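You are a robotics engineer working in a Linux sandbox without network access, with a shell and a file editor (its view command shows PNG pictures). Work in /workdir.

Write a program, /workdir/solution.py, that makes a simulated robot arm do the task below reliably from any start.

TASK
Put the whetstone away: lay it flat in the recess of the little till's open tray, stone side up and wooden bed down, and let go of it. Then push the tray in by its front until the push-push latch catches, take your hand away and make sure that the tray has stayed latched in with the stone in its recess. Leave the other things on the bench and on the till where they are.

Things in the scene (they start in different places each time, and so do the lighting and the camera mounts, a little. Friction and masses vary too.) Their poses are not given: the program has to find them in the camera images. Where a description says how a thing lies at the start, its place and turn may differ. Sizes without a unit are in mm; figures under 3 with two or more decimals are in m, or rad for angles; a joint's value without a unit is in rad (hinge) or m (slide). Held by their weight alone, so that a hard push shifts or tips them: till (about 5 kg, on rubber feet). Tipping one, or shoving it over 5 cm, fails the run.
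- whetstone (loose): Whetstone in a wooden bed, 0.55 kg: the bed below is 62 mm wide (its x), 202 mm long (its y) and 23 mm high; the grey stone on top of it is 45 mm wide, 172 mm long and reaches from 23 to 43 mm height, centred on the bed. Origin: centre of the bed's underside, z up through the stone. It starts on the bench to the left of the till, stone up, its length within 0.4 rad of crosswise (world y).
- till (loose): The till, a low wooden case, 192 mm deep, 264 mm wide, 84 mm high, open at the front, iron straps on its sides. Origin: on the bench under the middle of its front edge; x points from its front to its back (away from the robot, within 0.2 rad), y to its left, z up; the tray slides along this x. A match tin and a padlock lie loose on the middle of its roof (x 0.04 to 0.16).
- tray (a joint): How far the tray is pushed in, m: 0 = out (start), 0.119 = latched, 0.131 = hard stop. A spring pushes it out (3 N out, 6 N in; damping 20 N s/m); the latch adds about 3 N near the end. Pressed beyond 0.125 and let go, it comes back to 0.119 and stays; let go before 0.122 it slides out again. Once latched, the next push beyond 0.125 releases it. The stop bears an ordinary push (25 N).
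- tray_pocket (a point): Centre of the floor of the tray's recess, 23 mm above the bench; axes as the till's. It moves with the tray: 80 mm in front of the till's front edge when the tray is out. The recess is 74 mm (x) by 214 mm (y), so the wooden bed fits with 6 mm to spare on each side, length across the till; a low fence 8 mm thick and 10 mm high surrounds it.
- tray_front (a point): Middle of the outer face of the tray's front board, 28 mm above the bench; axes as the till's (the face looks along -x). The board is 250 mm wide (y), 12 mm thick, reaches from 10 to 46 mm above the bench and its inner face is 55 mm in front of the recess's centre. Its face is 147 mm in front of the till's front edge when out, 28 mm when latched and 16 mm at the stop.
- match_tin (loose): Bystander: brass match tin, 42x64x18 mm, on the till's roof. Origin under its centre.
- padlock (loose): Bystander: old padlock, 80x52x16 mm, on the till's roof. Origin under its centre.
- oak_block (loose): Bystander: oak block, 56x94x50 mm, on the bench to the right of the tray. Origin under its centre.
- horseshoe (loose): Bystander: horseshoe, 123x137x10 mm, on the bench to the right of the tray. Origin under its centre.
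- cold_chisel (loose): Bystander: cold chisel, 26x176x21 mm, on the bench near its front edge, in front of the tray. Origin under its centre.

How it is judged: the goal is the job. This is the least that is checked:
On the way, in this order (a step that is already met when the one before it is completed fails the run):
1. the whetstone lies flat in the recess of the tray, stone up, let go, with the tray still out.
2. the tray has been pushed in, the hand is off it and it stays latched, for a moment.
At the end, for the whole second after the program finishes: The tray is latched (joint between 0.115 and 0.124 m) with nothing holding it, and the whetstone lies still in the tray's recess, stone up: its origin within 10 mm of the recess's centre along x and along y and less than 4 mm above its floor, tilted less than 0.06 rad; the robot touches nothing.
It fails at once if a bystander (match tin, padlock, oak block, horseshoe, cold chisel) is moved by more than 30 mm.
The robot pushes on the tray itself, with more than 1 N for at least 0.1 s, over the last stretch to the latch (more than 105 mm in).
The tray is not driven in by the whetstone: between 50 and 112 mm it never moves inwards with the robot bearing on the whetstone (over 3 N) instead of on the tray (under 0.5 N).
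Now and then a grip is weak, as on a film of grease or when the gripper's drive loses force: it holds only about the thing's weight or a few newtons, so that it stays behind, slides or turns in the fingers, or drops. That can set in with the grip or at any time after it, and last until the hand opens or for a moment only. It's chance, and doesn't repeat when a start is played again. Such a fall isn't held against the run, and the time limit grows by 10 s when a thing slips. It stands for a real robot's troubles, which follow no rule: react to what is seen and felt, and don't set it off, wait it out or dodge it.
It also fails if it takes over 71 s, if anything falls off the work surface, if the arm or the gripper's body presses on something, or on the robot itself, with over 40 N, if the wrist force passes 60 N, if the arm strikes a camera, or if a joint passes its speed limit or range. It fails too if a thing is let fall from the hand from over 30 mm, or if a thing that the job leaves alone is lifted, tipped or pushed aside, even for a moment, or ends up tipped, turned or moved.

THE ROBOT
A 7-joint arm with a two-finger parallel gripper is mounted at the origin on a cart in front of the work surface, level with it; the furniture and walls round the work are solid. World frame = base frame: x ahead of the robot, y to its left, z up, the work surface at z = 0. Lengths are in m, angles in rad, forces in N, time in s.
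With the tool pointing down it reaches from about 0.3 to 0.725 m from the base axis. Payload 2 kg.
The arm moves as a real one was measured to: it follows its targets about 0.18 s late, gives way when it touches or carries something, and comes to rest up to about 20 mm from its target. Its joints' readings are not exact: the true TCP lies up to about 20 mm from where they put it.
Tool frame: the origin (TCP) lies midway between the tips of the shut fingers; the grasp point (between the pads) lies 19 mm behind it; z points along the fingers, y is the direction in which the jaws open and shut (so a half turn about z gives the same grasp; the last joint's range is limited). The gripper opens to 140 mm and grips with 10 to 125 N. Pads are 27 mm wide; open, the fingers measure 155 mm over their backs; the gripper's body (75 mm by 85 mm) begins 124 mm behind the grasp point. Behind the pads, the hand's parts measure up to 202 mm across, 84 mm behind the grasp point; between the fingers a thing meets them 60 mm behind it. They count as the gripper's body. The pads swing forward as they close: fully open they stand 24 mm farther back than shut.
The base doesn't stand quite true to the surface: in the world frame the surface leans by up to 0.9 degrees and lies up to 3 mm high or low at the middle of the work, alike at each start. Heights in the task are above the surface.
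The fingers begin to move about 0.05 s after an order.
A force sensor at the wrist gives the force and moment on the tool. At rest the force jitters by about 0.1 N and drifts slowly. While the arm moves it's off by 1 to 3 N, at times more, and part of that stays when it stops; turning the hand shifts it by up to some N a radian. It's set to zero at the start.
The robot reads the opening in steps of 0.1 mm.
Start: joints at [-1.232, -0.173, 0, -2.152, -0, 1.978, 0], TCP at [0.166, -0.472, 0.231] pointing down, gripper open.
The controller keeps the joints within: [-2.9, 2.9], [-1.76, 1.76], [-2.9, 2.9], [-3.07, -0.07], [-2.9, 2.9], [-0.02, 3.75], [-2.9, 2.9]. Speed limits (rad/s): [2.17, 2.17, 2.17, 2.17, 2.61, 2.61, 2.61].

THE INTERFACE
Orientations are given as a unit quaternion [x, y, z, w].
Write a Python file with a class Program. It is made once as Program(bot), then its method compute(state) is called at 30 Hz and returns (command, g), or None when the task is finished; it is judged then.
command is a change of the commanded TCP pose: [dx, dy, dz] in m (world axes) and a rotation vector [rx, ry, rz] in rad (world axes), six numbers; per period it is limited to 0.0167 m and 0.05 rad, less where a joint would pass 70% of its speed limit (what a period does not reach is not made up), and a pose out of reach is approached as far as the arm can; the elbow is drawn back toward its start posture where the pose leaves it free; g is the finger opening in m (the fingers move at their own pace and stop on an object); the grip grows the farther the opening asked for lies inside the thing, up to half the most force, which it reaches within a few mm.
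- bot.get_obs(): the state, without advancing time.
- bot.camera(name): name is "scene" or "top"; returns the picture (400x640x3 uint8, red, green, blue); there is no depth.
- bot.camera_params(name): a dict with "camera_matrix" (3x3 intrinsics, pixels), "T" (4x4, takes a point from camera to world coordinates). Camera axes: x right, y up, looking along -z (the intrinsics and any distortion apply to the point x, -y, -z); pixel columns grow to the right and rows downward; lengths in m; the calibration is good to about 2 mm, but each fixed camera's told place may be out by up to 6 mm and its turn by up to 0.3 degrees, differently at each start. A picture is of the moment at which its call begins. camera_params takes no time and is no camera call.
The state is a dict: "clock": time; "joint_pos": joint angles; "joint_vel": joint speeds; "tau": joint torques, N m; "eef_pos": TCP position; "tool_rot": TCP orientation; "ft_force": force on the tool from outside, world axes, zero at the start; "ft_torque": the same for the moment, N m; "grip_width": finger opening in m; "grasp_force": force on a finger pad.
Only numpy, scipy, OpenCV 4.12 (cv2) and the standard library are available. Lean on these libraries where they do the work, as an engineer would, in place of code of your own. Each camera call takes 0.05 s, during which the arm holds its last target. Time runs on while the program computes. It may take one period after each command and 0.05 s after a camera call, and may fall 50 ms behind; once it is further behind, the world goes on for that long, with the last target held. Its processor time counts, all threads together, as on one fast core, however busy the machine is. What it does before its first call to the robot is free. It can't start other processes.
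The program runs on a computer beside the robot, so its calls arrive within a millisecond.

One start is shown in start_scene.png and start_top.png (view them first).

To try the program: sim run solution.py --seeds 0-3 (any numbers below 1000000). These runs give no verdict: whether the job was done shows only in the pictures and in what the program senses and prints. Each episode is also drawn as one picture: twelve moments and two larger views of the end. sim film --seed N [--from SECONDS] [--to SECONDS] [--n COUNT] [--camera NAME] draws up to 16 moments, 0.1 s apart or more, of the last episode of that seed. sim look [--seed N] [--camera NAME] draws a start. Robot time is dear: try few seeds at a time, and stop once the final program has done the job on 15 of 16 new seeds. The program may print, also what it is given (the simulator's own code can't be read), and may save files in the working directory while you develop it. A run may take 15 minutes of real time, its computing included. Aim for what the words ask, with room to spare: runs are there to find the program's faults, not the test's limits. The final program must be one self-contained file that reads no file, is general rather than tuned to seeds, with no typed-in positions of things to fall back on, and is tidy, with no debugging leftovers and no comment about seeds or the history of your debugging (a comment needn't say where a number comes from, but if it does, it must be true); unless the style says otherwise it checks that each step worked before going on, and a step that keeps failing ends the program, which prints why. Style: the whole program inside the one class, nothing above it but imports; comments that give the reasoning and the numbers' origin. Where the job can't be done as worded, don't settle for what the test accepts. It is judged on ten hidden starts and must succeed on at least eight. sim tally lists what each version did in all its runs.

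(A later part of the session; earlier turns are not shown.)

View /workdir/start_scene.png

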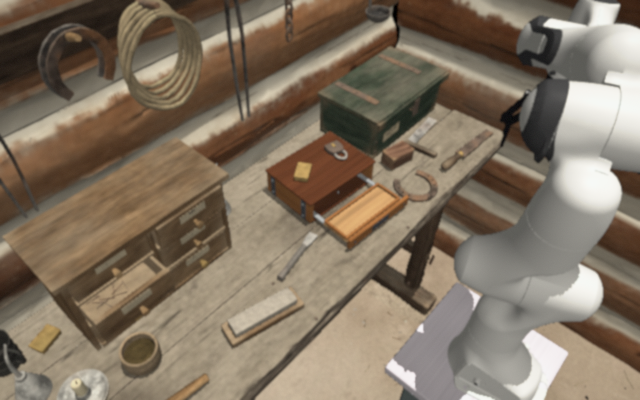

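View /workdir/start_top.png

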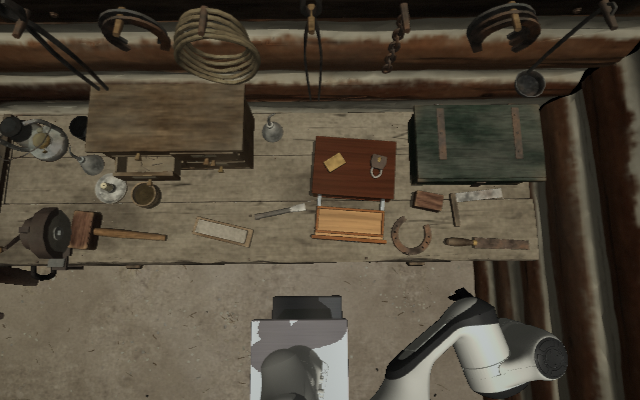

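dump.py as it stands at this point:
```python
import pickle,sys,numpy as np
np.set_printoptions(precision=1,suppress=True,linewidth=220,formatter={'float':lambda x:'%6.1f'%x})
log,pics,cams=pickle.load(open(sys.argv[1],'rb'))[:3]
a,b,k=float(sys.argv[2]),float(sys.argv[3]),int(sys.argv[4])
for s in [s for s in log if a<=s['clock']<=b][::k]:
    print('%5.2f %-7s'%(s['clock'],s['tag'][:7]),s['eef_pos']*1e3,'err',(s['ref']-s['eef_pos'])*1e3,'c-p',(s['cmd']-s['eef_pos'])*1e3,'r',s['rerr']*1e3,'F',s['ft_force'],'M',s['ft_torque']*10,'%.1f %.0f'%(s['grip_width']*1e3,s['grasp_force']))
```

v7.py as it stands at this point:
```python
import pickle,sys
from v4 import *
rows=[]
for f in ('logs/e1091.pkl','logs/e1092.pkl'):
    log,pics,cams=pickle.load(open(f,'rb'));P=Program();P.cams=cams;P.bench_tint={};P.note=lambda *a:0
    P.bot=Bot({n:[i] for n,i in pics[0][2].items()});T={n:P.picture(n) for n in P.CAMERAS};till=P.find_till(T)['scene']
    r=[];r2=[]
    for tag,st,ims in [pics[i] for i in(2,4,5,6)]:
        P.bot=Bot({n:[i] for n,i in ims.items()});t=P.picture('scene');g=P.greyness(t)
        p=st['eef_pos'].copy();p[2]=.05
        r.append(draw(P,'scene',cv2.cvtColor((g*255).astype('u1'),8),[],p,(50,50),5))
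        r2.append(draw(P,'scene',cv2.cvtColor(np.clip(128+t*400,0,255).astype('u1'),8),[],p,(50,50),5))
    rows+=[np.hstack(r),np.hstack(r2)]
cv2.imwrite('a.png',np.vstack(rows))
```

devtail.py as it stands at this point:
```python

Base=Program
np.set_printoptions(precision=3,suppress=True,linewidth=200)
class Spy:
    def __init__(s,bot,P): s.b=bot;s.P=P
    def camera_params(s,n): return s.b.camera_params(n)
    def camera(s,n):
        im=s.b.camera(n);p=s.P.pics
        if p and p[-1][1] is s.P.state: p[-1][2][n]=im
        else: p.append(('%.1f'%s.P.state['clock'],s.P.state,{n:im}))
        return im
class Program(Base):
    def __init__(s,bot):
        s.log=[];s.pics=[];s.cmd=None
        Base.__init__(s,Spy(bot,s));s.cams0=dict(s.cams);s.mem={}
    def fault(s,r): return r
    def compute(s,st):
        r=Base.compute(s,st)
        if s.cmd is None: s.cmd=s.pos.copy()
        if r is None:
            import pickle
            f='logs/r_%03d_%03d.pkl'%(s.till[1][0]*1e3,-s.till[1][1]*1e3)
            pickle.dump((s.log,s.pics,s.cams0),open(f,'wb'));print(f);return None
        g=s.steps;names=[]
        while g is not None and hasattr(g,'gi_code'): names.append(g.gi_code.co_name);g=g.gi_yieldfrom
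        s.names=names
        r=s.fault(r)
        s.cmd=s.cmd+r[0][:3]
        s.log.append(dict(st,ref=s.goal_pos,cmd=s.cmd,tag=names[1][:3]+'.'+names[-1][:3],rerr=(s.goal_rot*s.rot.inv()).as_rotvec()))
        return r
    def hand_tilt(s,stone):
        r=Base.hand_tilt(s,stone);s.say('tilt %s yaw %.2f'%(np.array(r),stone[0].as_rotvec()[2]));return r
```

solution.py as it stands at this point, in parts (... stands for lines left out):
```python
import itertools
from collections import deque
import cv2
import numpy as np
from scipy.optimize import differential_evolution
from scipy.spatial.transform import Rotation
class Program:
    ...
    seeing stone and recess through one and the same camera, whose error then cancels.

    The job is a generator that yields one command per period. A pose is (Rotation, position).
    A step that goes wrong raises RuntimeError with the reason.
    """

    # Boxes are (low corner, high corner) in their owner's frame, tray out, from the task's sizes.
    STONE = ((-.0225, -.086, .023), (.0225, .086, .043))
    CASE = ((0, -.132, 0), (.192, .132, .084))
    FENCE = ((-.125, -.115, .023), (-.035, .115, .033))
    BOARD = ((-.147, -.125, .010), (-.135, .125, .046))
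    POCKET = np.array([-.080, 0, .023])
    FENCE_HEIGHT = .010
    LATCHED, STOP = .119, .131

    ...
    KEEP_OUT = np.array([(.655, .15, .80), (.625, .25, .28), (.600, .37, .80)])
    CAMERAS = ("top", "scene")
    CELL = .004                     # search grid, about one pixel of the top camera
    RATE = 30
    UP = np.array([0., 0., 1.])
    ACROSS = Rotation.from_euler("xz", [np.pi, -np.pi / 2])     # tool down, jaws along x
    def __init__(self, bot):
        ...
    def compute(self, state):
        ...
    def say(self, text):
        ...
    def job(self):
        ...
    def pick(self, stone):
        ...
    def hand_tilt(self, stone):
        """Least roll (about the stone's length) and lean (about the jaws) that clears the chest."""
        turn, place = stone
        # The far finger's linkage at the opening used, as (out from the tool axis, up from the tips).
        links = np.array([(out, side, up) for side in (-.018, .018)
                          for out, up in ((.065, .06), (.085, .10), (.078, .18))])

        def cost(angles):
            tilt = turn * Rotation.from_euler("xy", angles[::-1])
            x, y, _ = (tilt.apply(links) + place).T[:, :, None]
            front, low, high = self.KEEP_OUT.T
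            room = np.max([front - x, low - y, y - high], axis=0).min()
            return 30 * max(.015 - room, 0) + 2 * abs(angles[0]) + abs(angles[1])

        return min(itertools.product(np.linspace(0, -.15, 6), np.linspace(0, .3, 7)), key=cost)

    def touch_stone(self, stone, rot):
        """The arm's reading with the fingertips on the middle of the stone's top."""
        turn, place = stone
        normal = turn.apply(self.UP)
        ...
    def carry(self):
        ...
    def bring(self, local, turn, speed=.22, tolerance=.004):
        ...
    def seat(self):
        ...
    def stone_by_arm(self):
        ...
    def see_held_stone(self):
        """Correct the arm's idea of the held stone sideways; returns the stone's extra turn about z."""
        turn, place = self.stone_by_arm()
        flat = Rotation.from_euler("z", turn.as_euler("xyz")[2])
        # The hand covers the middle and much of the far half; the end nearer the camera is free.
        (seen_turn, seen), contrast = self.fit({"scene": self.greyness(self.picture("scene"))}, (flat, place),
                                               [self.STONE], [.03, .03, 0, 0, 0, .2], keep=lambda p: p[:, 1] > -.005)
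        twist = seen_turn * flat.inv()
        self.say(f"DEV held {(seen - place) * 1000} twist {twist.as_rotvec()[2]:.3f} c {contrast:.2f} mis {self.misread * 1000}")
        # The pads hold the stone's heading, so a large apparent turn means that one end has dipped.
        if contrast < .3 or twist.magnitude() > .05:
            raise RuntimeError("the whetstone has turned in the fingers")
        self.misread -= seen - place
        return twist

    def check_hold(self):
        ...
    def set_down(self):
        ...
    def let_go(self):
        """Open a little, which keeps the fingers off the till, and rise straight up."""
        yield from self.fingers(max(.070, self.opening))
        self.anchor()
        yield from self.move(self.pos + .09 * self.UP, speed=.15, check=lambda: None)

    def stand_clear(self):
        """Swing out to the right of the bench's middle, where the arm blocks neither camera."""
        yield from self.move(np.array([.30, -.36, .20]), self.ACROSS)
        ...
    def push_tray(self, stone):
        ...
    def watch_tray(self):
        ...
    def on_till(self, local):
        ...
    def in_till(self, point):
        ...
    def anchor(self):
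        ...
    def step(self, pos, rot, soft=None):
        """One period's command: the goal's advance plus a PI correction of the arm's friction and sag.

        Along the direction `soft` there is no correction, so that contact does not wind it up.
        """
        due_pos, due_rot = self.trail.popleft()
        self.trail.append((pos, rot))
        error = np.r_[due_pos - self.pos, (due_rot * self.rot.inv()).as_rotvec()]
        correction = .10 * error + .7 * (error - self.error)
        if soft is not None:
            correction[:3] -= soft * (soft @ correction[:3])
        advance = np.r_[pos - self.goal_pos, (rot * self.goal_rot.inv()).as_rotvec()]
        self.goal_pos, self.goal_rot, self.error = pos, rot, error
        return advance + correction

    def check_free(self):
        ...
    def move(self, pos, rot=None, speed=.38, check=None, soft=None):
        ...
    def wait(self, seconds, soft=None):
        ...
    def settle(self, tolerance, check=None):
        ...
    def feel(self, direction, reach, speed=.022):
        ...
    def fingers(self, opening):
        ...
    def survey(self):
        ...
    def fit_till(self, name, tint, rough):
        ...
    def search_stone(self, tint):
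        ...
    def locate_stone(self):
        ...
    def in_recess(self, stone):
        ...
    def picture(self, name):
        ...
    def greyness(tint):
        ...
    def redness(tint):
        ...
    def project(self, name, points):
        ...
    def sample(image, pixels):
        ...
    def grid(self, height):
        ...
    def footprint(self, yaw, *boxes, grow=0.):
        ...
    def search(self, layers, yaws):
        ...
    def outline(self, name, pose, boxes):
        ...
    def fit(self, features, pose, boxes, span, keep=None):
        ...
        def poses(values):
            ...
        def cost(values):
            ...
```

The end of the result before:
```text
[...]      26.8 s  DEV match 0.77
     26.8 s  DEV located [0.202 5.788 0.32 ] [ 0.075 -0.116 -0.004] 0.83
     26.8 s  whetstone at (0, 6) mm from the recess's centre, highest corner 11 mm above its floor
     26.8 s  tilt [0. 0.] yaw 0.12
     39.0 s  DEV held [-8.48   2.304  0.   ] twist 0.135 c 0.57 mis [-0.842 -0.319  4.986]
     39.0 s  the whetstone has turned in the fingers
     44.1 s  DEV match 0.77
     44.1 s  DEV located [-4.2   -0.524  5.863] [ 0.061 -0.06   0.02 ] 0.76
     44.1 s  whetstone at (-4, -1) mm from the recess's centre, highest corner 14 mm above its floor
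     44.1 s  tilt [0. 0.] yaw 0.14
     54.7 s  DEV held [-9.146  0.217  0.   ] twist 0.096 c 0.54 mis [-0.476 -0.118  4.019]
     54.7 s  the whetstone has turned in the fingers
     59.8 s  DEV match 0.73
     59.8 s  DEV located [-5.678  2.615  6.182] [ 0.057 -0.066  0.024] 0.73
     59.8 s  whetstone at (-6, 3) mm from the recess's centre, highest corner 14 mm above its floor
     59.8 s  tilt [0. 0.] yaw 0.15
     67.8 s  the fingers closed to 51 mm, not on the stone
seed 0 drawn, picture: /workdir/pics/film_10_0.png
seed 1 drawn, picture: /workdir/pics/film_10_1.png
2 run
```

```bash
cd /workdir; ls logs; python3 dump.py logs/r_632_126.pkl 2.5 10 4
```

View /workdir/pics/film_10_1.png

```text
e1091.pkl
e1092.pkl
r_632_126.pkl
 2.52 pic.mov [ 428.0    7.0  173.9] err [  45.9   73.1  -10.6] c-p [  56.2   74.2  -13.3] r [  20.3   14.8  -20.2] F [  -1.5   -0.2   -0.0] M [   1.3   -0.5   -0.0] 25.0 0
 2.66 pic.mov [ 453.6   48.7  169.5] err [  40.8   68.3  -10.5] c-p [  51.2   69.7  -14.6] r [  10.2   11.8  -19.3] F [   0.4    0.3   -0.0] M [   1.1   -0.8   -0.0] 25.0 0
 2.79 pic.mov [ 475.5   85.2  163.2] err [  37.7   65.4   -8.3] c-p [  49.4   69.8  -11.9] r [  11.2    4.5  -19.3] F [   0.7    0.4   -1.3] M [   0.7   -0.8    0.0] 25.0 0
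 2.92 pic.mov [ 496.3  121.5  158.1] err [  33.5   58.9   -6.7] c-p [  46.1   65.1   -9.8] r [   7.0    3.0  -18.8] F [   1.5   -0.0   -0.6] M [   0.9   -0.9    0.0] 25.0 0
 3.06 pic.mov [ 516.4  156.7  155.0] err [  27.6   49.0   -6.6] c-p [  39.7   54.7  -10.5] r [  -1.0    5.8  -17.8] F [   0.6    0.5    1.1] M [   0.9   -0.9    0.0] 25.0 0
 3.19 pic.mov [ 536.0  189.3  151.8] err [  19.3   36.8   -5.8] c-p [  28.5   39.4  -10.4] r [ -12.2   13.5  -15.3] F [  -0.1   -0.1    0.7] M [   1.2   -0.8    0.0] 25.0 0
 3.33 pic.mov [ 551.4  214.4  146.3] err [  12.1   26.4   -2.1] c-p [  18.4   27.1   -4.8] r [ -20.2   13.4  -11.0] F [   1.3   -0.5   -0.4] M [   1.1   -1.3   -0.0] 25.0 0
 3.46 pic.mov [ 559.6  231.2  140.8] err [   8.7   18.2    2.4] c-p [  15.4   19.8    3.5] r [ -17.4   -1.1   -6.7] F [   0.2    0.6   -0.1] M [   0.7   -1.0    0.1] 25.0 0
 3.59 pic.mov [ 566.8  244.5  138.9] err [   2.7    6.8    3.7] c-p [   9.0    8.1    7.0] r [ -14.6   -6.3   -2.9] F [   0.1    0.9   -0.5] M [   0.9   -1.4    0.0] 25.0 0
 3.73 pic.mov [ 571.6  253.1  139.8] err [  -2.2   -1.7   -6.8] c-p [   2.5   -2.5   -3.1] r [ -13.2   -3.5   -1.4] F [  -0.2    0.7   -0.1] M [   1.4   -1.3   -0.0] 25.0 0
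 3.86 pic.mov [ 573.0  253.4  138.8] err [  -3.5   -2.0  -23.3] c-p [  -0.8   -3.4  -19.1] r [  -5.6   -1.1   -1.4] F [  -0.4    0.1    0.1] M [   0.6   -0.2   -0.1] 25.0 0
 3.99 pic.mov [ 571.7  249.6  132.0] err [  -2.3    1.7  -36.2] c-p [   0.1    3.1  -35.9] r [   5.0   -8.8    1.2] F [   0.0    0.9    1.5] M [   0.8   -1.4   -0.0] 25.0 0
 4.12 pic.mov [ 570.1  247.9  116.0] err [  -0.7    3.4  -36.4] c-p [   2.5    7.3  -40.0] r [   7.5  -14.6    2.5] F [   0.2   -1.4    0.5] M [   0.1   -1.1    0.0] 25.0 0
 4.26 pic.mov [ 570.0  251.1   92.3] err [  -0.6    0.3  -19.3] c-p [   2.4    2.6  -21.1] r [  -1.8  -10.8    0.9] F [   0.4   -0.8    0.4] M [   0.6   -1.5    0.0] 25.0 0
 4.39 pic.set [ 566.9  252.3   72.5] err [   2.5   -0.9    0.5] c-p [   8.1    0.2    3.6] r [  -3.0  -16.5   -0.1] F [  -8.6    0.2    1.7] M [   0.8   12.9   -0.5] 25.0 0
 4.53 pic.set [ 565.2  251.2   68.0] err [   4.3    0.1    5.0] c-p [  12.8    1.9   10.5] r [   5.0  -18.3   -1.2] F [  -3.6   -0.5    0.1] M [  -0.7    5.9   -0.2] 25.0 0
 4.66 pic.set [ 566.0  250.3   68.4] err [   3.4    1.0    4.6] c-p [  12.9    3.8   11.8] r [  11.2  -14.2   -2.3] F [  -5.6   -0.8   -0.4] M [  -0.5    9.6   -0.1] 25.0 0
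 4.79 pic.set [ 566.9  250.5   69.5] err [   2.6    0.8    3.5] c-p [  12.6    3.8   11.5] r [  12.3  -10.5    0.5] F [  -6.1   -0.7   -0.6] M [  -0.4   10.4   -0.2] 25.0 0
 4.92 pic.fee [ 567.8  251.7   70.9] err [   1.6   -0.4    1.3] c-p [  11.7    1.8    9.4] r [   7.8   -6.7    8.3] F [  -5.6   -0.1   -0.2] M [   0.3    9.9    0.0] 25.0 0
 5.06 pic.fee [ 569.1  252.0   72.2] err [   0.3   -0.6   -2.9] c-p [   9.9    1.1    5.1] r [   5.7   -2.0   14.0] F [  -5.3   -0.4    0.1] M [   0.3    9.1    0.2] 25.0 0
 5.19 pic.fee [ 569.8  251.8   72.4] err [  -0.3   -0.5   -6.0] c-p [   8.7    1.1    2.0] r [   4.6    1.1   11.6] F [  -6.2   -0.7    2.0] M [   0.1    9.3    0.1] 25.0 0
 5.33 pic.mov [ 570.1  251.8   72.3] err [  -0.6   -0.4   -5.8] c-p [   8.0    1.0    2.3] r [   2.8    2.9    6.9] F [  -6.3   -0.3    3.0] M [   0.4    9.2    0.3] 25.0 0
 5.46 pic.mov [ 570.2  251.9   72.2] err [  -0.4   -0.2    1.8] c-p [   7.8    1.0    9.9] r [   1.7    3.8    4.8] F [  -5.7   -0.2    2.5] M [   0.6    8.2    0.3] 25.0 0
 5.59 pic.set [ 570.1  252.0   72.6] err [  -0.1   -0.2    4.7] c-p [   8.0    0.7   13.3] r [  -0.2    2.9    3.7] F [  -4.6    0.2    0.0] M [   0.7    7.1    0.3] 25.0 0
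 5.72 pic.set [ 571.7  250.5   74.8] err [  -1.6    1.3    2.5] c-p [   5.2    3.6   14.7] r [  -0.8    5.9    3.9] F [   0.3   -0.4    0.1] M [   0.7   -0.4    0.0] 25.0 0
 5.86 pic.set [ 574.6  248.7   78.5] err [  -4.6    3.1   -1.2] c-p [  -1.1    7.8    9.5] r [  -1.7   12.1    4.8] F [   0.3   -0.4   -0.1] M [   0.1   -1.0   -0.0] 25.0 0
 5.99 pic.set [ 575.2  250.5   81.0] err [  -5.1    1.3   -3.7] c-p [  -4.2    5.6    4.0] r [  -4.7   15.0    3.8] F [   0.4    0.1    0.3] M [   0.3   -0.7   -0.0] 25.0 0
 6.12 pic.set [ 573.7  253.2   80.7] err [  -3.7   -1.4   -3.4] c-p [  -3.4    0.8    3.2] r [  -4.7   14.1    1.7] F [  -0.0    0.6   -0.1] M [   0.9   -0.7    0.0] 25.0 0
 6.26 pic.set [ 573.1  253.9   80.1] err [  -3.1   -2.0   -2.8] c-p [  -3.7   -1.1    2.9] r [  -3.8   13.3    0.8] F [  -0.2    0.2   -0.2] M [   0.8   -0.5    0.0] 25.0 0
 6.39 pic.set [ 573.5  252.3   79.6] err [  -3.5   -0.4   -2.3] c-p [  -5.7    1.2    2.8] r [  -3.6   12.1    1.2] F [   0.1   -0.1   -0.3] M [   0.5   -0.6    0.0] 25.0 0
 6.53 pic.set [ 573.7  251.0   79.1] err [  -3.6    0.9   -1.8] c-p [  -7.4    3.6    2.8] r [  -3.6   10.6    1.7] F [  -0.0   -0.4   -0.1] M [   0.2   -0.9    0.1] 25.0 0
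 6.66 pic.set [ 572.3  251.5   78.6] err [  -2.3    0.3   -1.3] c-p [  -6.2    3.0    3.2] r [  -2.5    7.7    1.3] F [   0.5    0.2   -0.0] M [   0.5   -0.8    0.0] 25.0 0
 6.79 pic.wai [ 570.8  252.8   78.1] err [  -0.8   -1.0   -0.8] c-p [  -4.2    0.5    3.6] r [  -1.5    5.4    0.2] F [  -0.3    0.2   -0.2] M [   0.8   -0.5    0.0] 25.0 0
 6.92 pic.wai [ 570.4  252.8   77.7] err [  -0.4   -1.0   -0.4] c-p [  -3.7    0.0    4.0] r [  -1.0    4.3   -0.2] F [  -0.4    0.6    0.1] M [   0.9   -0.6    0.1] 51.5 0
 7.06 pic.mov [ 564.1  251.0   75.7] err [   5.9    0.9    1.5] c-p [   8.0    3.3    7.6] r [   4.1  -13.4   -0.1] F [  -6.7   -1.2   -0.9] M [  -1.9   12.7    0.0] 84.9 0
 7.19 pic.mov [ 561.2  250.5   74.3] err [   8.9    1.3   -0.8] c-p [  16.5    4.6    7.4] r [   7.6  -20.1   -0.1] F [  -5.8   -0.3    0.7] M [  -0.4   10.4   -0.0] 94.9 0
 7.33 pic.mov [ 561.2  250.1   74.1] err [   8.8    1.7   -7.0] c-p [  19.9    5.8    2.0] r [   8.9  -20.0   -1.3] F [  -5.1    0.3    0.4] M [   0.8    9.5    0.3] 94.9 0
 7.46 pic.mov [ 561.4  250.2   74.0] err [   8.6    1.7  -13.5] c-p [  23.1    6.4   -7.5] r [   8.4  -19.7   -1.5] F [  -8.2   -0.5    1.1] M [  -0.6   15.2    0.1] 94.9 0
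 7.59 pic.mov [ 562.2  250.5   71.9] err [   7.8    1.4  -15.9] c-p [  24.9    6.5  -15.1] r [   6.9  -15.9   -0.3] F [  -8.6   -0.7    1.3] M [  -1.0   16.3   -0.0] 94.9 0
 7.72 pic.set [ 563.3  251.0   65.0] err [   6.7    0.9   -9.7] c-p [  25.9    6.1  -11.1] r [   4.6  -10.2   -0.8] F [ -12.7   -1.1    4.1] M [  -1.9   19.9    0.1] 94.9 0
 7.86 pic.set [ 562.9  251.4   60.2] err [   7.1    0.4   -4.9] c-p [  29.4    5.5   -7.5] r [   4.3   -9.1   -1.4] F [ -14.0   -1.9    6.3] M [  -2.6   21.9   -0.1] 94.9 0
 7.99 set.wai [ 562.7  251.6   59.4] err [   0.0    0.0    0.0] c-p [  31.8    5.4   -7.5] r [   0.0    0.0    0.0] F [ -15.5   -2.1    6.1] M [  -2.7   24.3    0.1] 94.9 0
 8.12 set.wai [ 562.7  251.7   59.3] err [   0.1   -0.1    0.1] c-p [  31.9    5.1   -7.4] r [  -0.8   -0.4    0.0] F [ -17.4   -2.3    7.8] M [  -3.4   26.9   -0.2] 94.9 0
 8.26 set.wai [ 562.6  251.7   59.2] err [   0.1   -0.2    0.2] c-p [  32.0    5.0   -7.3] r [  -0.7   -0.5    0.4] F [ -17.8   -2.7    8.8] M [  -3.8   27.6   -0.2] 94.9 0
 8.39 let.fin [ 562.6  251.7   59.1] err [   0.1   -0.1    0.3] c-p [  32.0    5.0   -7.2] r [  -0.4   -0.5    0.3] F [ -17.8   -2.7    8.2] M [  -3.7   27.4   -0.2] 94.9 0
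 8.53 let.fin [ 562.6  251.7   59.0] err [   0.1   -0.2    0.4] c-p [  32.1    5.0   -7.2] r [  -0.3   -0.6    0.4] F [ -17.6   -2.4    7.8] M [  -3.5   27.0   -0.1] 94.9 0
 8.66 let.mov [ 562.5  251.8   58.9] err [   0.0   -0.0    3.1] c-p [  32.1    4.9   -4.0] r [  -0.1   -0.1    0.0] F [ -17.8   -2.8    8.2] M [  -3.7   27.3   -0.3] 94.9 0
 8.79 let.mov [ 562.5  251.8   58.9] err [   0.1   -0.1   15.1] c-p [  32.2    4.8    8.0] r [  -0.2   -0.2    0.1] F [ -17.4   -2.5    8.1] M [  -3.6   26.8   -0.3] 94.9 0
 8.93 let.mov [ 562.5  252.0   59.1] err [   0.0   -0.2   32.5] c-p [  32.2    4.5   30.0] r [  -1.2   -0.3   -0.7] F [ -14.8   -1.4    2.3] M [  -1.8   25.1    0.3] 94.9 0
 9.06 let.mov [ 563.0  252.3   60.6] err [  -0.4   -0.6   50.8] c-p [  31.3    3.8   61.9] r [  -3.3    0.5   -1.1] F [ -15.1   -1.8   -2.9] M [  -2.1   26.9    0.3] 94.9 0
 9.19 let.mov [ 562.4  251.3   73.9] err [   0.2    0.4   56.0] c-p [  32.1    5.4   79.3] r [   0.7   -6.7    0.4] F [ -14.2   -2.5   -7.9] M [  -2.7   32.3    0.0] 94.9 0
 9.32 let.mov [ 556.7  249.7   98.4] err [   5.9    2.1   45.2] c-p [  43.3    8.8   73.5] r [   7.8  -26.3    2.1] F [ -16.6   -1.9   -7.0] M [  -4.3   41.7   -0.2] 94.9 0
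 9.46 let.mov [ 552.8  250.4  125.4] err [   9.7    1.3   23.5] c-p [  53.3    8.3   50.0] r [   6.4  -28.5    2.3] F [ -18.4   -2.7   -5.9] M [  -5.4   50.0   -0.4] 94.9 0
```

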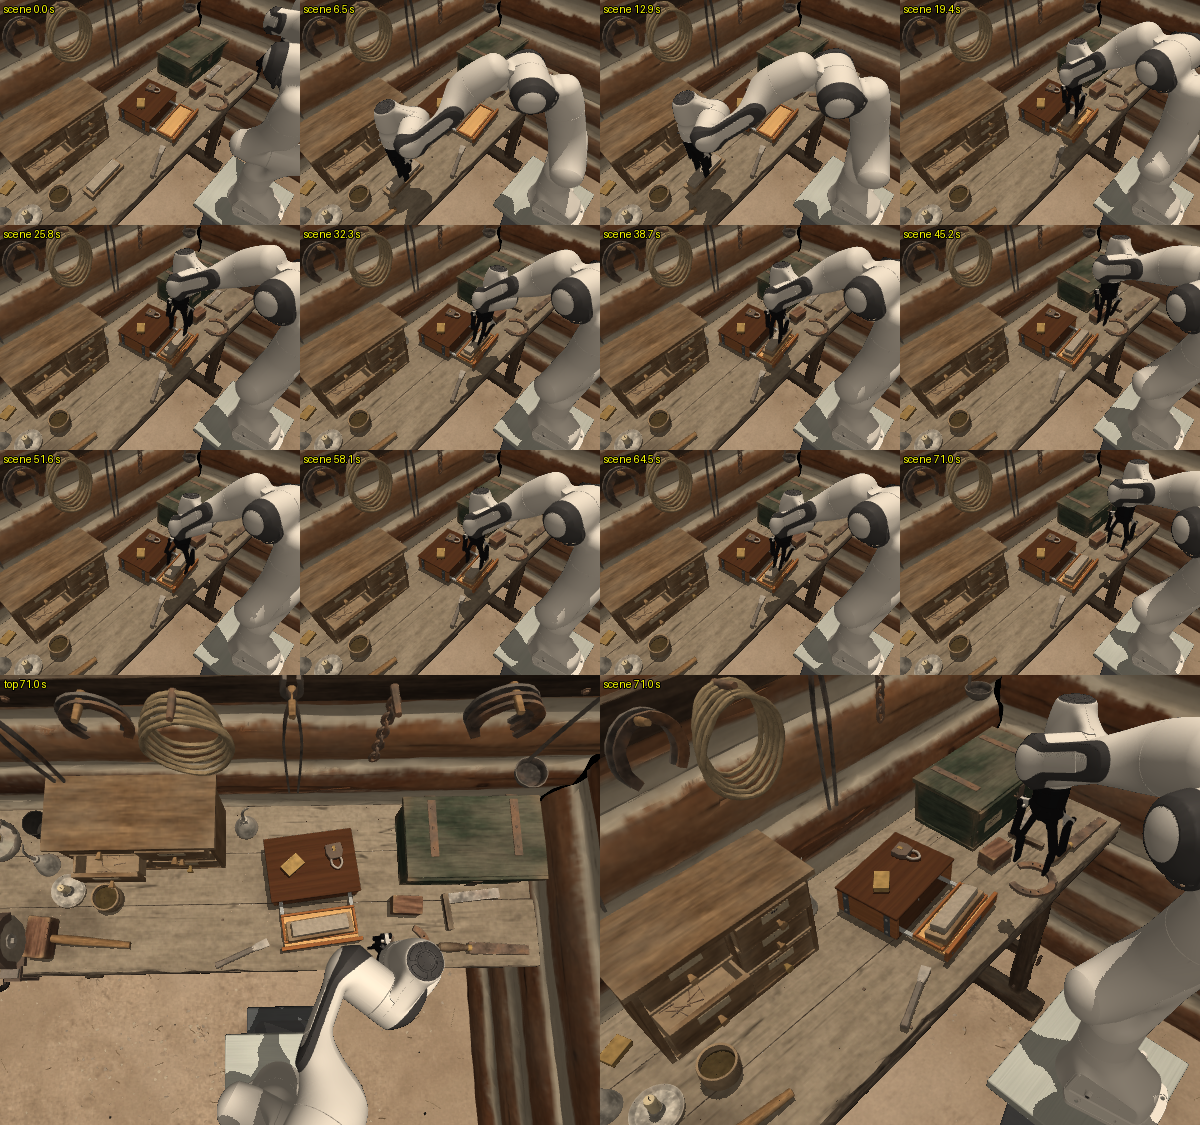

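```bash
cd /workdir; cat > lib.py <<'E'
import pickle,glob,time,sys
exec(open('solution.py').read())
np.set_printoptions(precision=3,suppress=True,linewidth=200)
class Bot:
    def __init__(s,cams): s.c=cams
    def camera(s,n): return s.ims[n]
    def camera_params(s,n): return {'camera_matrix':s.c[n][0],'T':s.c[n][1]}
def load(f):
    log,pics,cams=pickle.load(open(f,'rb'))[:3];P=Program(Bot(cams));P.state={'clock':0};P.bot.ims=pics[0][2];P.say=lambda t:0
    st=P.survey();return P,st,log,pics
def draw(P,n,im,items,c,half=(45,45),k=7):
    if im.ndim==2: im=cv2.cvtColor(np.clip(im*255,0,255).astype('u1'),8)
    u,v=P.project(n,c).astype(int);o=np.array([u-half[1],v-half[0]])
    cr=cv2.resize(cv2.getRectSubPix(im,(2*half[1]+1,2*half[0]+1),(float(u),float(v)))[...,::-1],None,fx=k,fy=k,interpolation=cv2.INTER_CUBIC)
    for pose,boxes in items:
        p,_=P.outline(n,pose,boxes)
        for q in P.project(n,pose[0].apply(p)+pose[1]): cv2.circle(cr,tuple(np.round((q-o+.5)*k-.5).astype(int).tolist()),1,(0,0,255),-1)
    return cr
def rl(im,s,n):
    f=im.astype('f4')+4;u=f.copy()
    for _ in range(n): u*=cv2.GaussianBlur(f/cv2.GaussianBlur(u,(0,0),s),(0,0),s)
    return u-4
E
cat > v9.py <<'E'
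from lib import *
rows=[]
P,st,log,pics=load('logs/e1092.pkl')
for i in (0,6):
    tag,s,ims=pics[i];P.bot.ims=ims;r=[]
    pose=st if i==0 else (P.till[0],np.r_[s['eef_pos'][:2],.033])
    for it in (0,12):
        im=rl(ims['scene'],1.1,it);P.bot.ims={'scene':im}
        t=P.picture('scene');g=P.greyness(t)
        for keep in (None,lambda p:p[:,1]>-.005):
            f,c=P.fit({'scene':g},pose,[P.STONE],[.03,.03,0,0,0,.2],keep=keep);print(i,it,f[1]-pose[1],(f[0]*pose[0].inv()).as_rotvec()[2].round(3),c)
        rows.append(np.hstack([draw(P,'scene',x,[(f,[P.STONE])],pose[1]+[0,0,.03],(38,42),7) for x in (np.clip(im*1.3,0,255).astype('u1'),g,.6+t*1.5)]))
cv2.imwrite('a.png',np.vstack(rows))
E
python3 v9.py
```

View /workdir/a.png

```text
0 0 [ 0.002 -0.003  0.   ] 0.002 0.5025627613067627
0 0 [ 0.003 -0.006  0.   ] 0.007 0.5626198053359985
0 12 [ 0.002 -0.003  0.   ] -0.001 0.5686535835266113
0 12 [ 0.002 -0.005  0.   ] 0.003 0.6343016028404236
6 0 [-0.007  0.003  0.   ] 0.024 0.45645904541015625
6 0 [-0.006  0.003  0.   ] 0.041 0.5476266145706177
6 12 [-0.008  0.003  0.   ] 0.019 0.4620886445045471
6 12 [-0.007  0.003  0.   ] 0.048 0.5499340891838074
```

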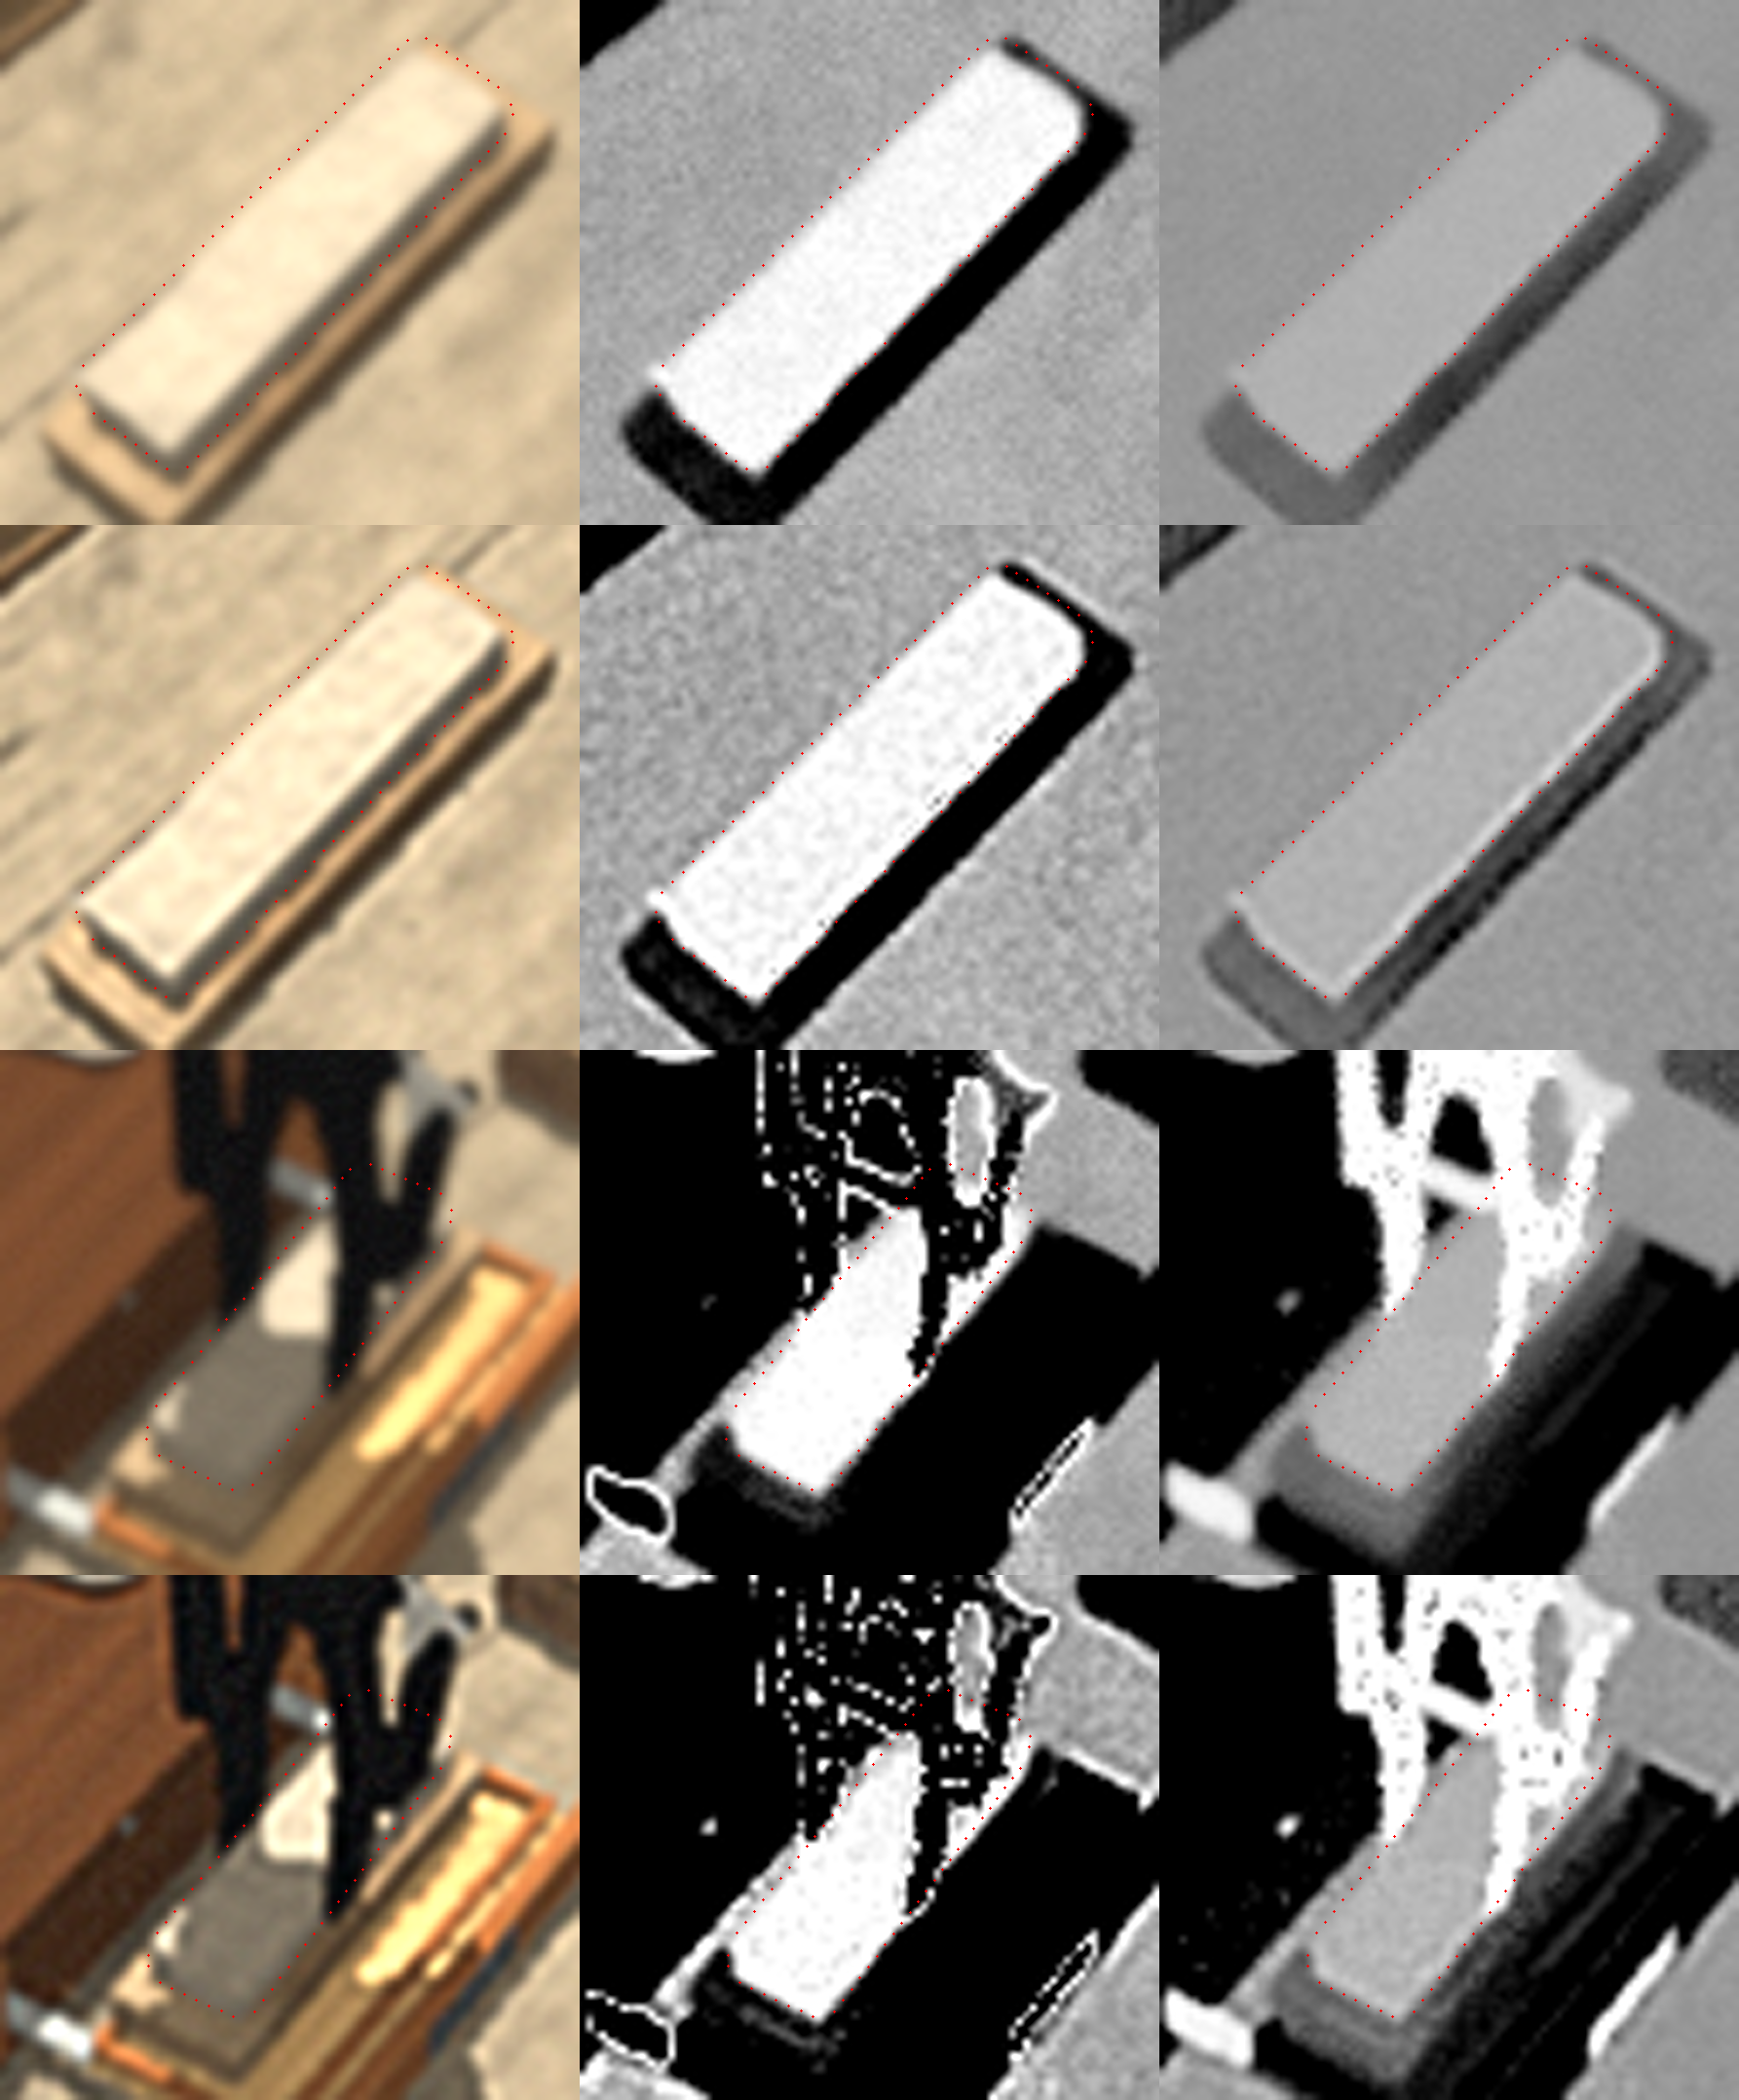

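```bash
cd /workdir; cat > v10.py <<'E'
from lib import *
S=[]
for f in sorted(glob.glob('data/s*.pkl')):
    d=pickle.load(open(f,'rb'));P=Program(Bot({n:(d[n+'_p']['camera_matrix'],d[n+'_p']['T']) for n in Program.CAMERAS}));P.state={'clock':0};P.say=lambda t:0
    P.bot.ims={n:d[n][0] for n in P.CAMERAS};st=P.survey();S.append((P,st,{n:P.greyness(P.picture(n)) for n in P.CAMERAS}))
def sc(w,l,h,n): return np.mean([P.fit({n:g[n]},st,[((-w,-l,.023),(w,l,h))],[.012,.012,0,0,0,.05])[1] for P,st,g in S]).round(3)
for n in Program.CAMERAS:
    print(n,'w',[(w,float(sc(w,.085,.041,n))) for w in(.0205,.0215,.0225,.0235)])
    print(n,'l',[(l,float(sc(.022,l,.041,n))) for l in(.082,.083,.084,.085,.086,.087)])
    print(n,'h',[(h,float(sc(.0225,.085,h,n))) for h in(.035,.037,.039,.041,.043)])
for P,st,g in S:
    B=[((-.0225,-.085,.023),(.0225,.085,.040))]
    a,_=P.fit({'scene':g['scene']},st,B,[.012,.012,0,0,0,.05]);t,_=P.fit({'top':g['top']},st,B,[.012,.012,0,0,0,.05])
    b,_=P.fit({'scene':g['scene']},st,B,[.012,.012,0,0,0,.05],keep=lambda p:p[:,2]<.024)
    print(st[0].inv().apply(b[1]-a[1])*1e3,(a[1]-t[1])*1e3,np.array([(x[0]*t[0].inv()).as_rotvec()[2] for x in(a,b)]))
E
python3 v10.py
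```

```text
top w [(0.0205, 0.811), (0.0215, 0.81), (0.0225, 0.752), (0.0235, 0.646)]
top l [(0.082, 0.778), (0.083, 0.792), (0.084, 0.795), (0.085, 0.788), (0.086, 0.773), (0.087, 0.749)]
top h [(0.035, 0.798), (0.037, 0.785), (0.039, 0.769), (0.041, 0.752), (0.043, 0.73)]
scene w [(0.0205, 0.536), (0.0215, 0.546), (0.0225, 0.536), (0.0235, 0.51)]
scene l [(0.082, 0.534), (0.083, 0.547), (0.084, 0.552), (0.085, 0.543), (0.086, 0.524), (0.087, 0.498)]
scene h [(0.035, 0.542), (0.037, 0.549), (0.039, 0.548), (0.041, 0.536), (0.043, 0.519)]
[ 0.342 -0.565  0.   ] [ 3.762 -3.489  0.   ] [0.    0.001]
[-0.008 -0.843  0.   ] [ 2.779 -4.209  0.   ] [-0.001  0.004]
[ 0.066 -0.183  0.   ] [ 2.122 -8.431  0.   ] [-0.     0.001]
[ 0.141 -0.28   0.   ] [ 5.133 -5.679  0.   ] [-0.003 -0.005]
[ 0.172 -0.715  0.   ] [ 5.071 -0.678  0.   ] [-0.003 -0.004]
[ 0.352 -0.228  0.   ] [ 1.778 -0.862  0.   ] [ 0.003 -0.   ]
```

```bash
cd /workdir; python3 - <<'E'
s=open('solution.py').read()
def rep(a,b):
    global s
    assert s.count(a)==1,a
    s=s.replace(a,b)
rep('''    STONE = ((-.0225, -.086, .023), (.0225, .086, .043))
''','''    # The stone is worn: in the pictures it measures 2 to 4 mm less than its nominal 45 x 172 x 20.
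    STONE = ((-.021, -.084, .023), (.021, .084, .041))
''')
rep('''        links = np.array([(out, side, up) for side in (-.018, .018)
                          for out, up in ((.065, .06), (.085, .10), (.078, .18))])
''','''        links = np.array([(.065, 0, .06), (.085, 0, .10), (.082, 0, .14), (.080, 0, .18)])
''')
rep('''            room = np.max([front - x, low - y, y - high], axis=0).min()
            return 30 * max(.015 - room, 0) + 2''','''            # The links reach 20 mm to either side; 15 mm of room is asked for.
            room = np.max([front - x, low - y - .02, y - high - .02], axis=0).min()
            return 30 * max(.015 - room, 0) + 2''')
rep("np.linspace(0, -.15, 6)","np.linspace(0, -.18, 7)")
rep('''        # The hand covers the middle and much of the far half; the end nearer the camera is free.
''','''        # The hand covers much of the stone's top, but hardly the line where it meets its bed.
''')
rep("keep=lambda p: p[:, 1] > -.005)","keep=lambda p: p[:, 2] < .024)")
rep("+ .7 * (error","+ .4 * (error")
rep('''        yield from self.fingers(max(.070, self.opening))
        self.anchor()
''','''        yield from self.fingers(max(.070, self.opening))
        for _ in range(self.RATE):      # give way to anything that the hand is pressed against
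            if np.linalg.norm(self.force) < 4:
                break
            yield np.r_[.0001 * self.force, 0, 0, 0]
        self.anchor()
''')
open('solution.py','w').write(s)
s=open('devtail.py').read()
s=s.replace("        if r is None:\n","        if r is None or st['clock']>69.5:\n")
open('devtail.py','w').write(s)
E
cat > v11.py <<'E'
from lib import *
P,st,log,pics=load('logs/e1092.pkl')
for x,y,a in [(.569,.251,.1),(.557,.224,.27),(.544,.344,0),(.544,.344,.3),(.553,.316,-.06),(.557,.242,-.4),(.53,.29,0),(.56,.3,0),(.5,.3,0),(.57,.17,.3),(.577,-.1,0)]:
    print(x,y,a,np.array(P.hand_tilt((Rotation.from_euler('z',a),np.array([x,y,0])))))
E
python3 v11.py; cat solution.py devtail.py > dev.py; sim run dev.py --seeds 0-1
```

```text
0.569 0.251 0.1 [0.  0.2]
0.557 0.224 0.27 [0.  0.3]
0.544 0.344 0 [0.   0.15]
0.544 0.344 0.3 [0.  0.3]
0.553 0.316 -0.06 [0. 0.]
0.557 0.242 -0.4 [0.   0.05]
0.53 0.29 0 [-0.03  0.  ]
0.56 0.3 0 [0. 0.]
0.5 0.3 0 [0. 0.]
0.57 0.17 0.3 [-0.12  0.  ]
0.577 -0.1 0 [0. 0.]
seed 0: ran (70.83 s, 0.68 s of it while the program computed)
  peaks (forces smoothed over 0.04 s; joint_speed as a share of its limit): {'wrist_N': 8.75, 'joint_speed': 0.37}
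  printed:
      0.0 s  DEV match 0.59
      0.0 s  till at [ 0.632 -0.126], whetstone at [0.57  0.252]
      0.0 s  tilt [0.  0.2] yaw 0.10
     14.8 s  DEV held [-5.972 -2.936  0.   ] twist -0.016 c 0.69 mis [-1.458 -0.817 10.126]
     16.9 s  DEV held [4.729 3.342 0.   ] twist -0.029 c 0.66 mis [ 4.514  2.119 10.126]
     18.9 s  DEV held [-0.436  0.087  0.   ] twist -0.019 c 0.67 mis [-0.215 -1.224  9.859]
     22.1 s  DEV held [0.369 0.653 0.   ] twist -0.026 c 0.69 mis [ 0.221 -1.311  9.859]
     25.3 s  the bed rests 10.5 mm below the fence's top
     28.7 s  DEV match 0.65
     28.7 s  DEV located [-3.087  2.887  0.625] [0.02  0.138 0.045] 0.76
     28.7 s  whetstone at (-3, 3) mm from the recess's centre, highest corner 7 mm above its floor
     28.7 s  tilt [0. 0.] yaw 0.07
     39.5 s  DEV held [-4.097 -3.604  0.   ] twist -0.001 c 0.66 mis [-0.343 -0.016  9.2  ]
     41.4 s  DEV held [-0.933  1.292  0.   ] twist -0.014 c 0.65 mis [3.754 3.588 8.27 ]
     44.6 s  DEV held [0.938 1.154 0.   ] twist -0.011 c 0.65 mis [4.687 2.296 8.27 ]
     46.2 s  the bed rests 1.9 mm below the fence's top
     48.4 s  DEV held [-0.462 -0.59   0.   ] twist -0.009 c 0.65 mis [3.749 1.142 8.27 ]
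     50.6 s  the bed rests 4.3 mm below the fence's top
     50.6 s  the bed keeps landing on the fence
     54.5 s  DEV match 0.67
     54.5 s  DEV located [2.395 1.201 2.207] [0.028 0.05  0.013] 0.71
     54.5 s  whetstone at (2, 1) mm from the recess's centre, highest corner 7 mm above its floor
     54.5 s  tilt [0. 0.] yaw 0.04
     63.7 s  DEV held [-3.852 -1.423  0.   ] twist -0.004 c 0.65 mis [ 0.326 -0.702  6.133]
     65.7 s  DEV held [ 1.395 -0.716  0.   ] twist -0.005 c 0.65 mis [4.178 0.721 9.375]
     69.1 s  DEV held [ 0.218 -1.924  0.   ] twist 0.005 c 0.67 mis [2.782 1.438 9.375]
    logs/r_632_126.pkl
seed 1: ran (69.32 s, 0.67 s of it while the program computed)
  peaks (forces smoothed over 0.04 s; joint_speed as a share of its limit): {'wrist_N': 21.45, 'joint_speed': 0.45}
  printed:
      0.0 s  DEV match 0.62
      0.0 s  till at [ 0.553 -0.115], whetstone at [0.504 0.344]
      0.0 s  tilt [-0.03  0.  ] yaw 0.08
     14.9 s  DEV held [-13.938  -4.036   0.   ] twist 0.024 c 0.70 mis [-0.763 -0.663  7.865]
     16.9 s  DEV held [2.684 9.145 0.   ] twist 0.028 c 0.72 mis [13.175  3.373  7.865]
     18.7 s  DEV held [ 1.858 -3.778  0.   ] twist 0.028 c 0.71 mis [10.492 -5.772 11.352]
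     22.2 s  DEV held [-0.478  0.733  0.   ] twist 0.024 c 0.71 mis [ 8.634 -1.993 11.352]
     25.2 s  the bed rests 10.4 mm below the fence's top
     28.4 s  DEV match 0.67
     28.4 s  DEV located [-1.19   1.57   0.116] [0.038 0.081 0.003] 0.84
     28.4 s  whetstone at (-1, 2) mm from the recess's centre, highest corner 7 mm above its floor
     28.4 s  tilt [0. 0.] yaw 0.12
     37.9 s  DEV held [-7.573  0.034  0.   ] twist 0.015 c 0.70 mis [ 0.62  -0.193  7.425]
     39.9 s  DEV held [-0.724 -1.715  0.   ] twist 0.006 c 0.67 mis [ 8.193 -0.227  8.186]
     43.4 s  DEV held [0.129 1.043 0.   ] twist 0.016 c 0.70 mis [8.917 1.489 8.186]
     45.4 s  the bed rests 6.5 mm below the fence's top
     48.6 s  DEV match 0.64
     48.6 s  DEV located [-1.062 -1.081  0.233] [ 0.019  0.066 -0.016] 0.84
     48.6 s  whetstone at (-1, -1) mm from the recess's centre, highest corner 4 mm above its floor
     61.8 s  pushed 177 mm, 17 N
     67.9 s  the tray is 121 mm in DEV 0.65
     67.9 s  done: the tray has stayed latched
    logs/r_553_115.pkl
seed 0 drawn, picture: /workdir/pics/film_12_0.png
seed 1 drawn, picture: /workdir/pics/film_12_1.png
2 run
```

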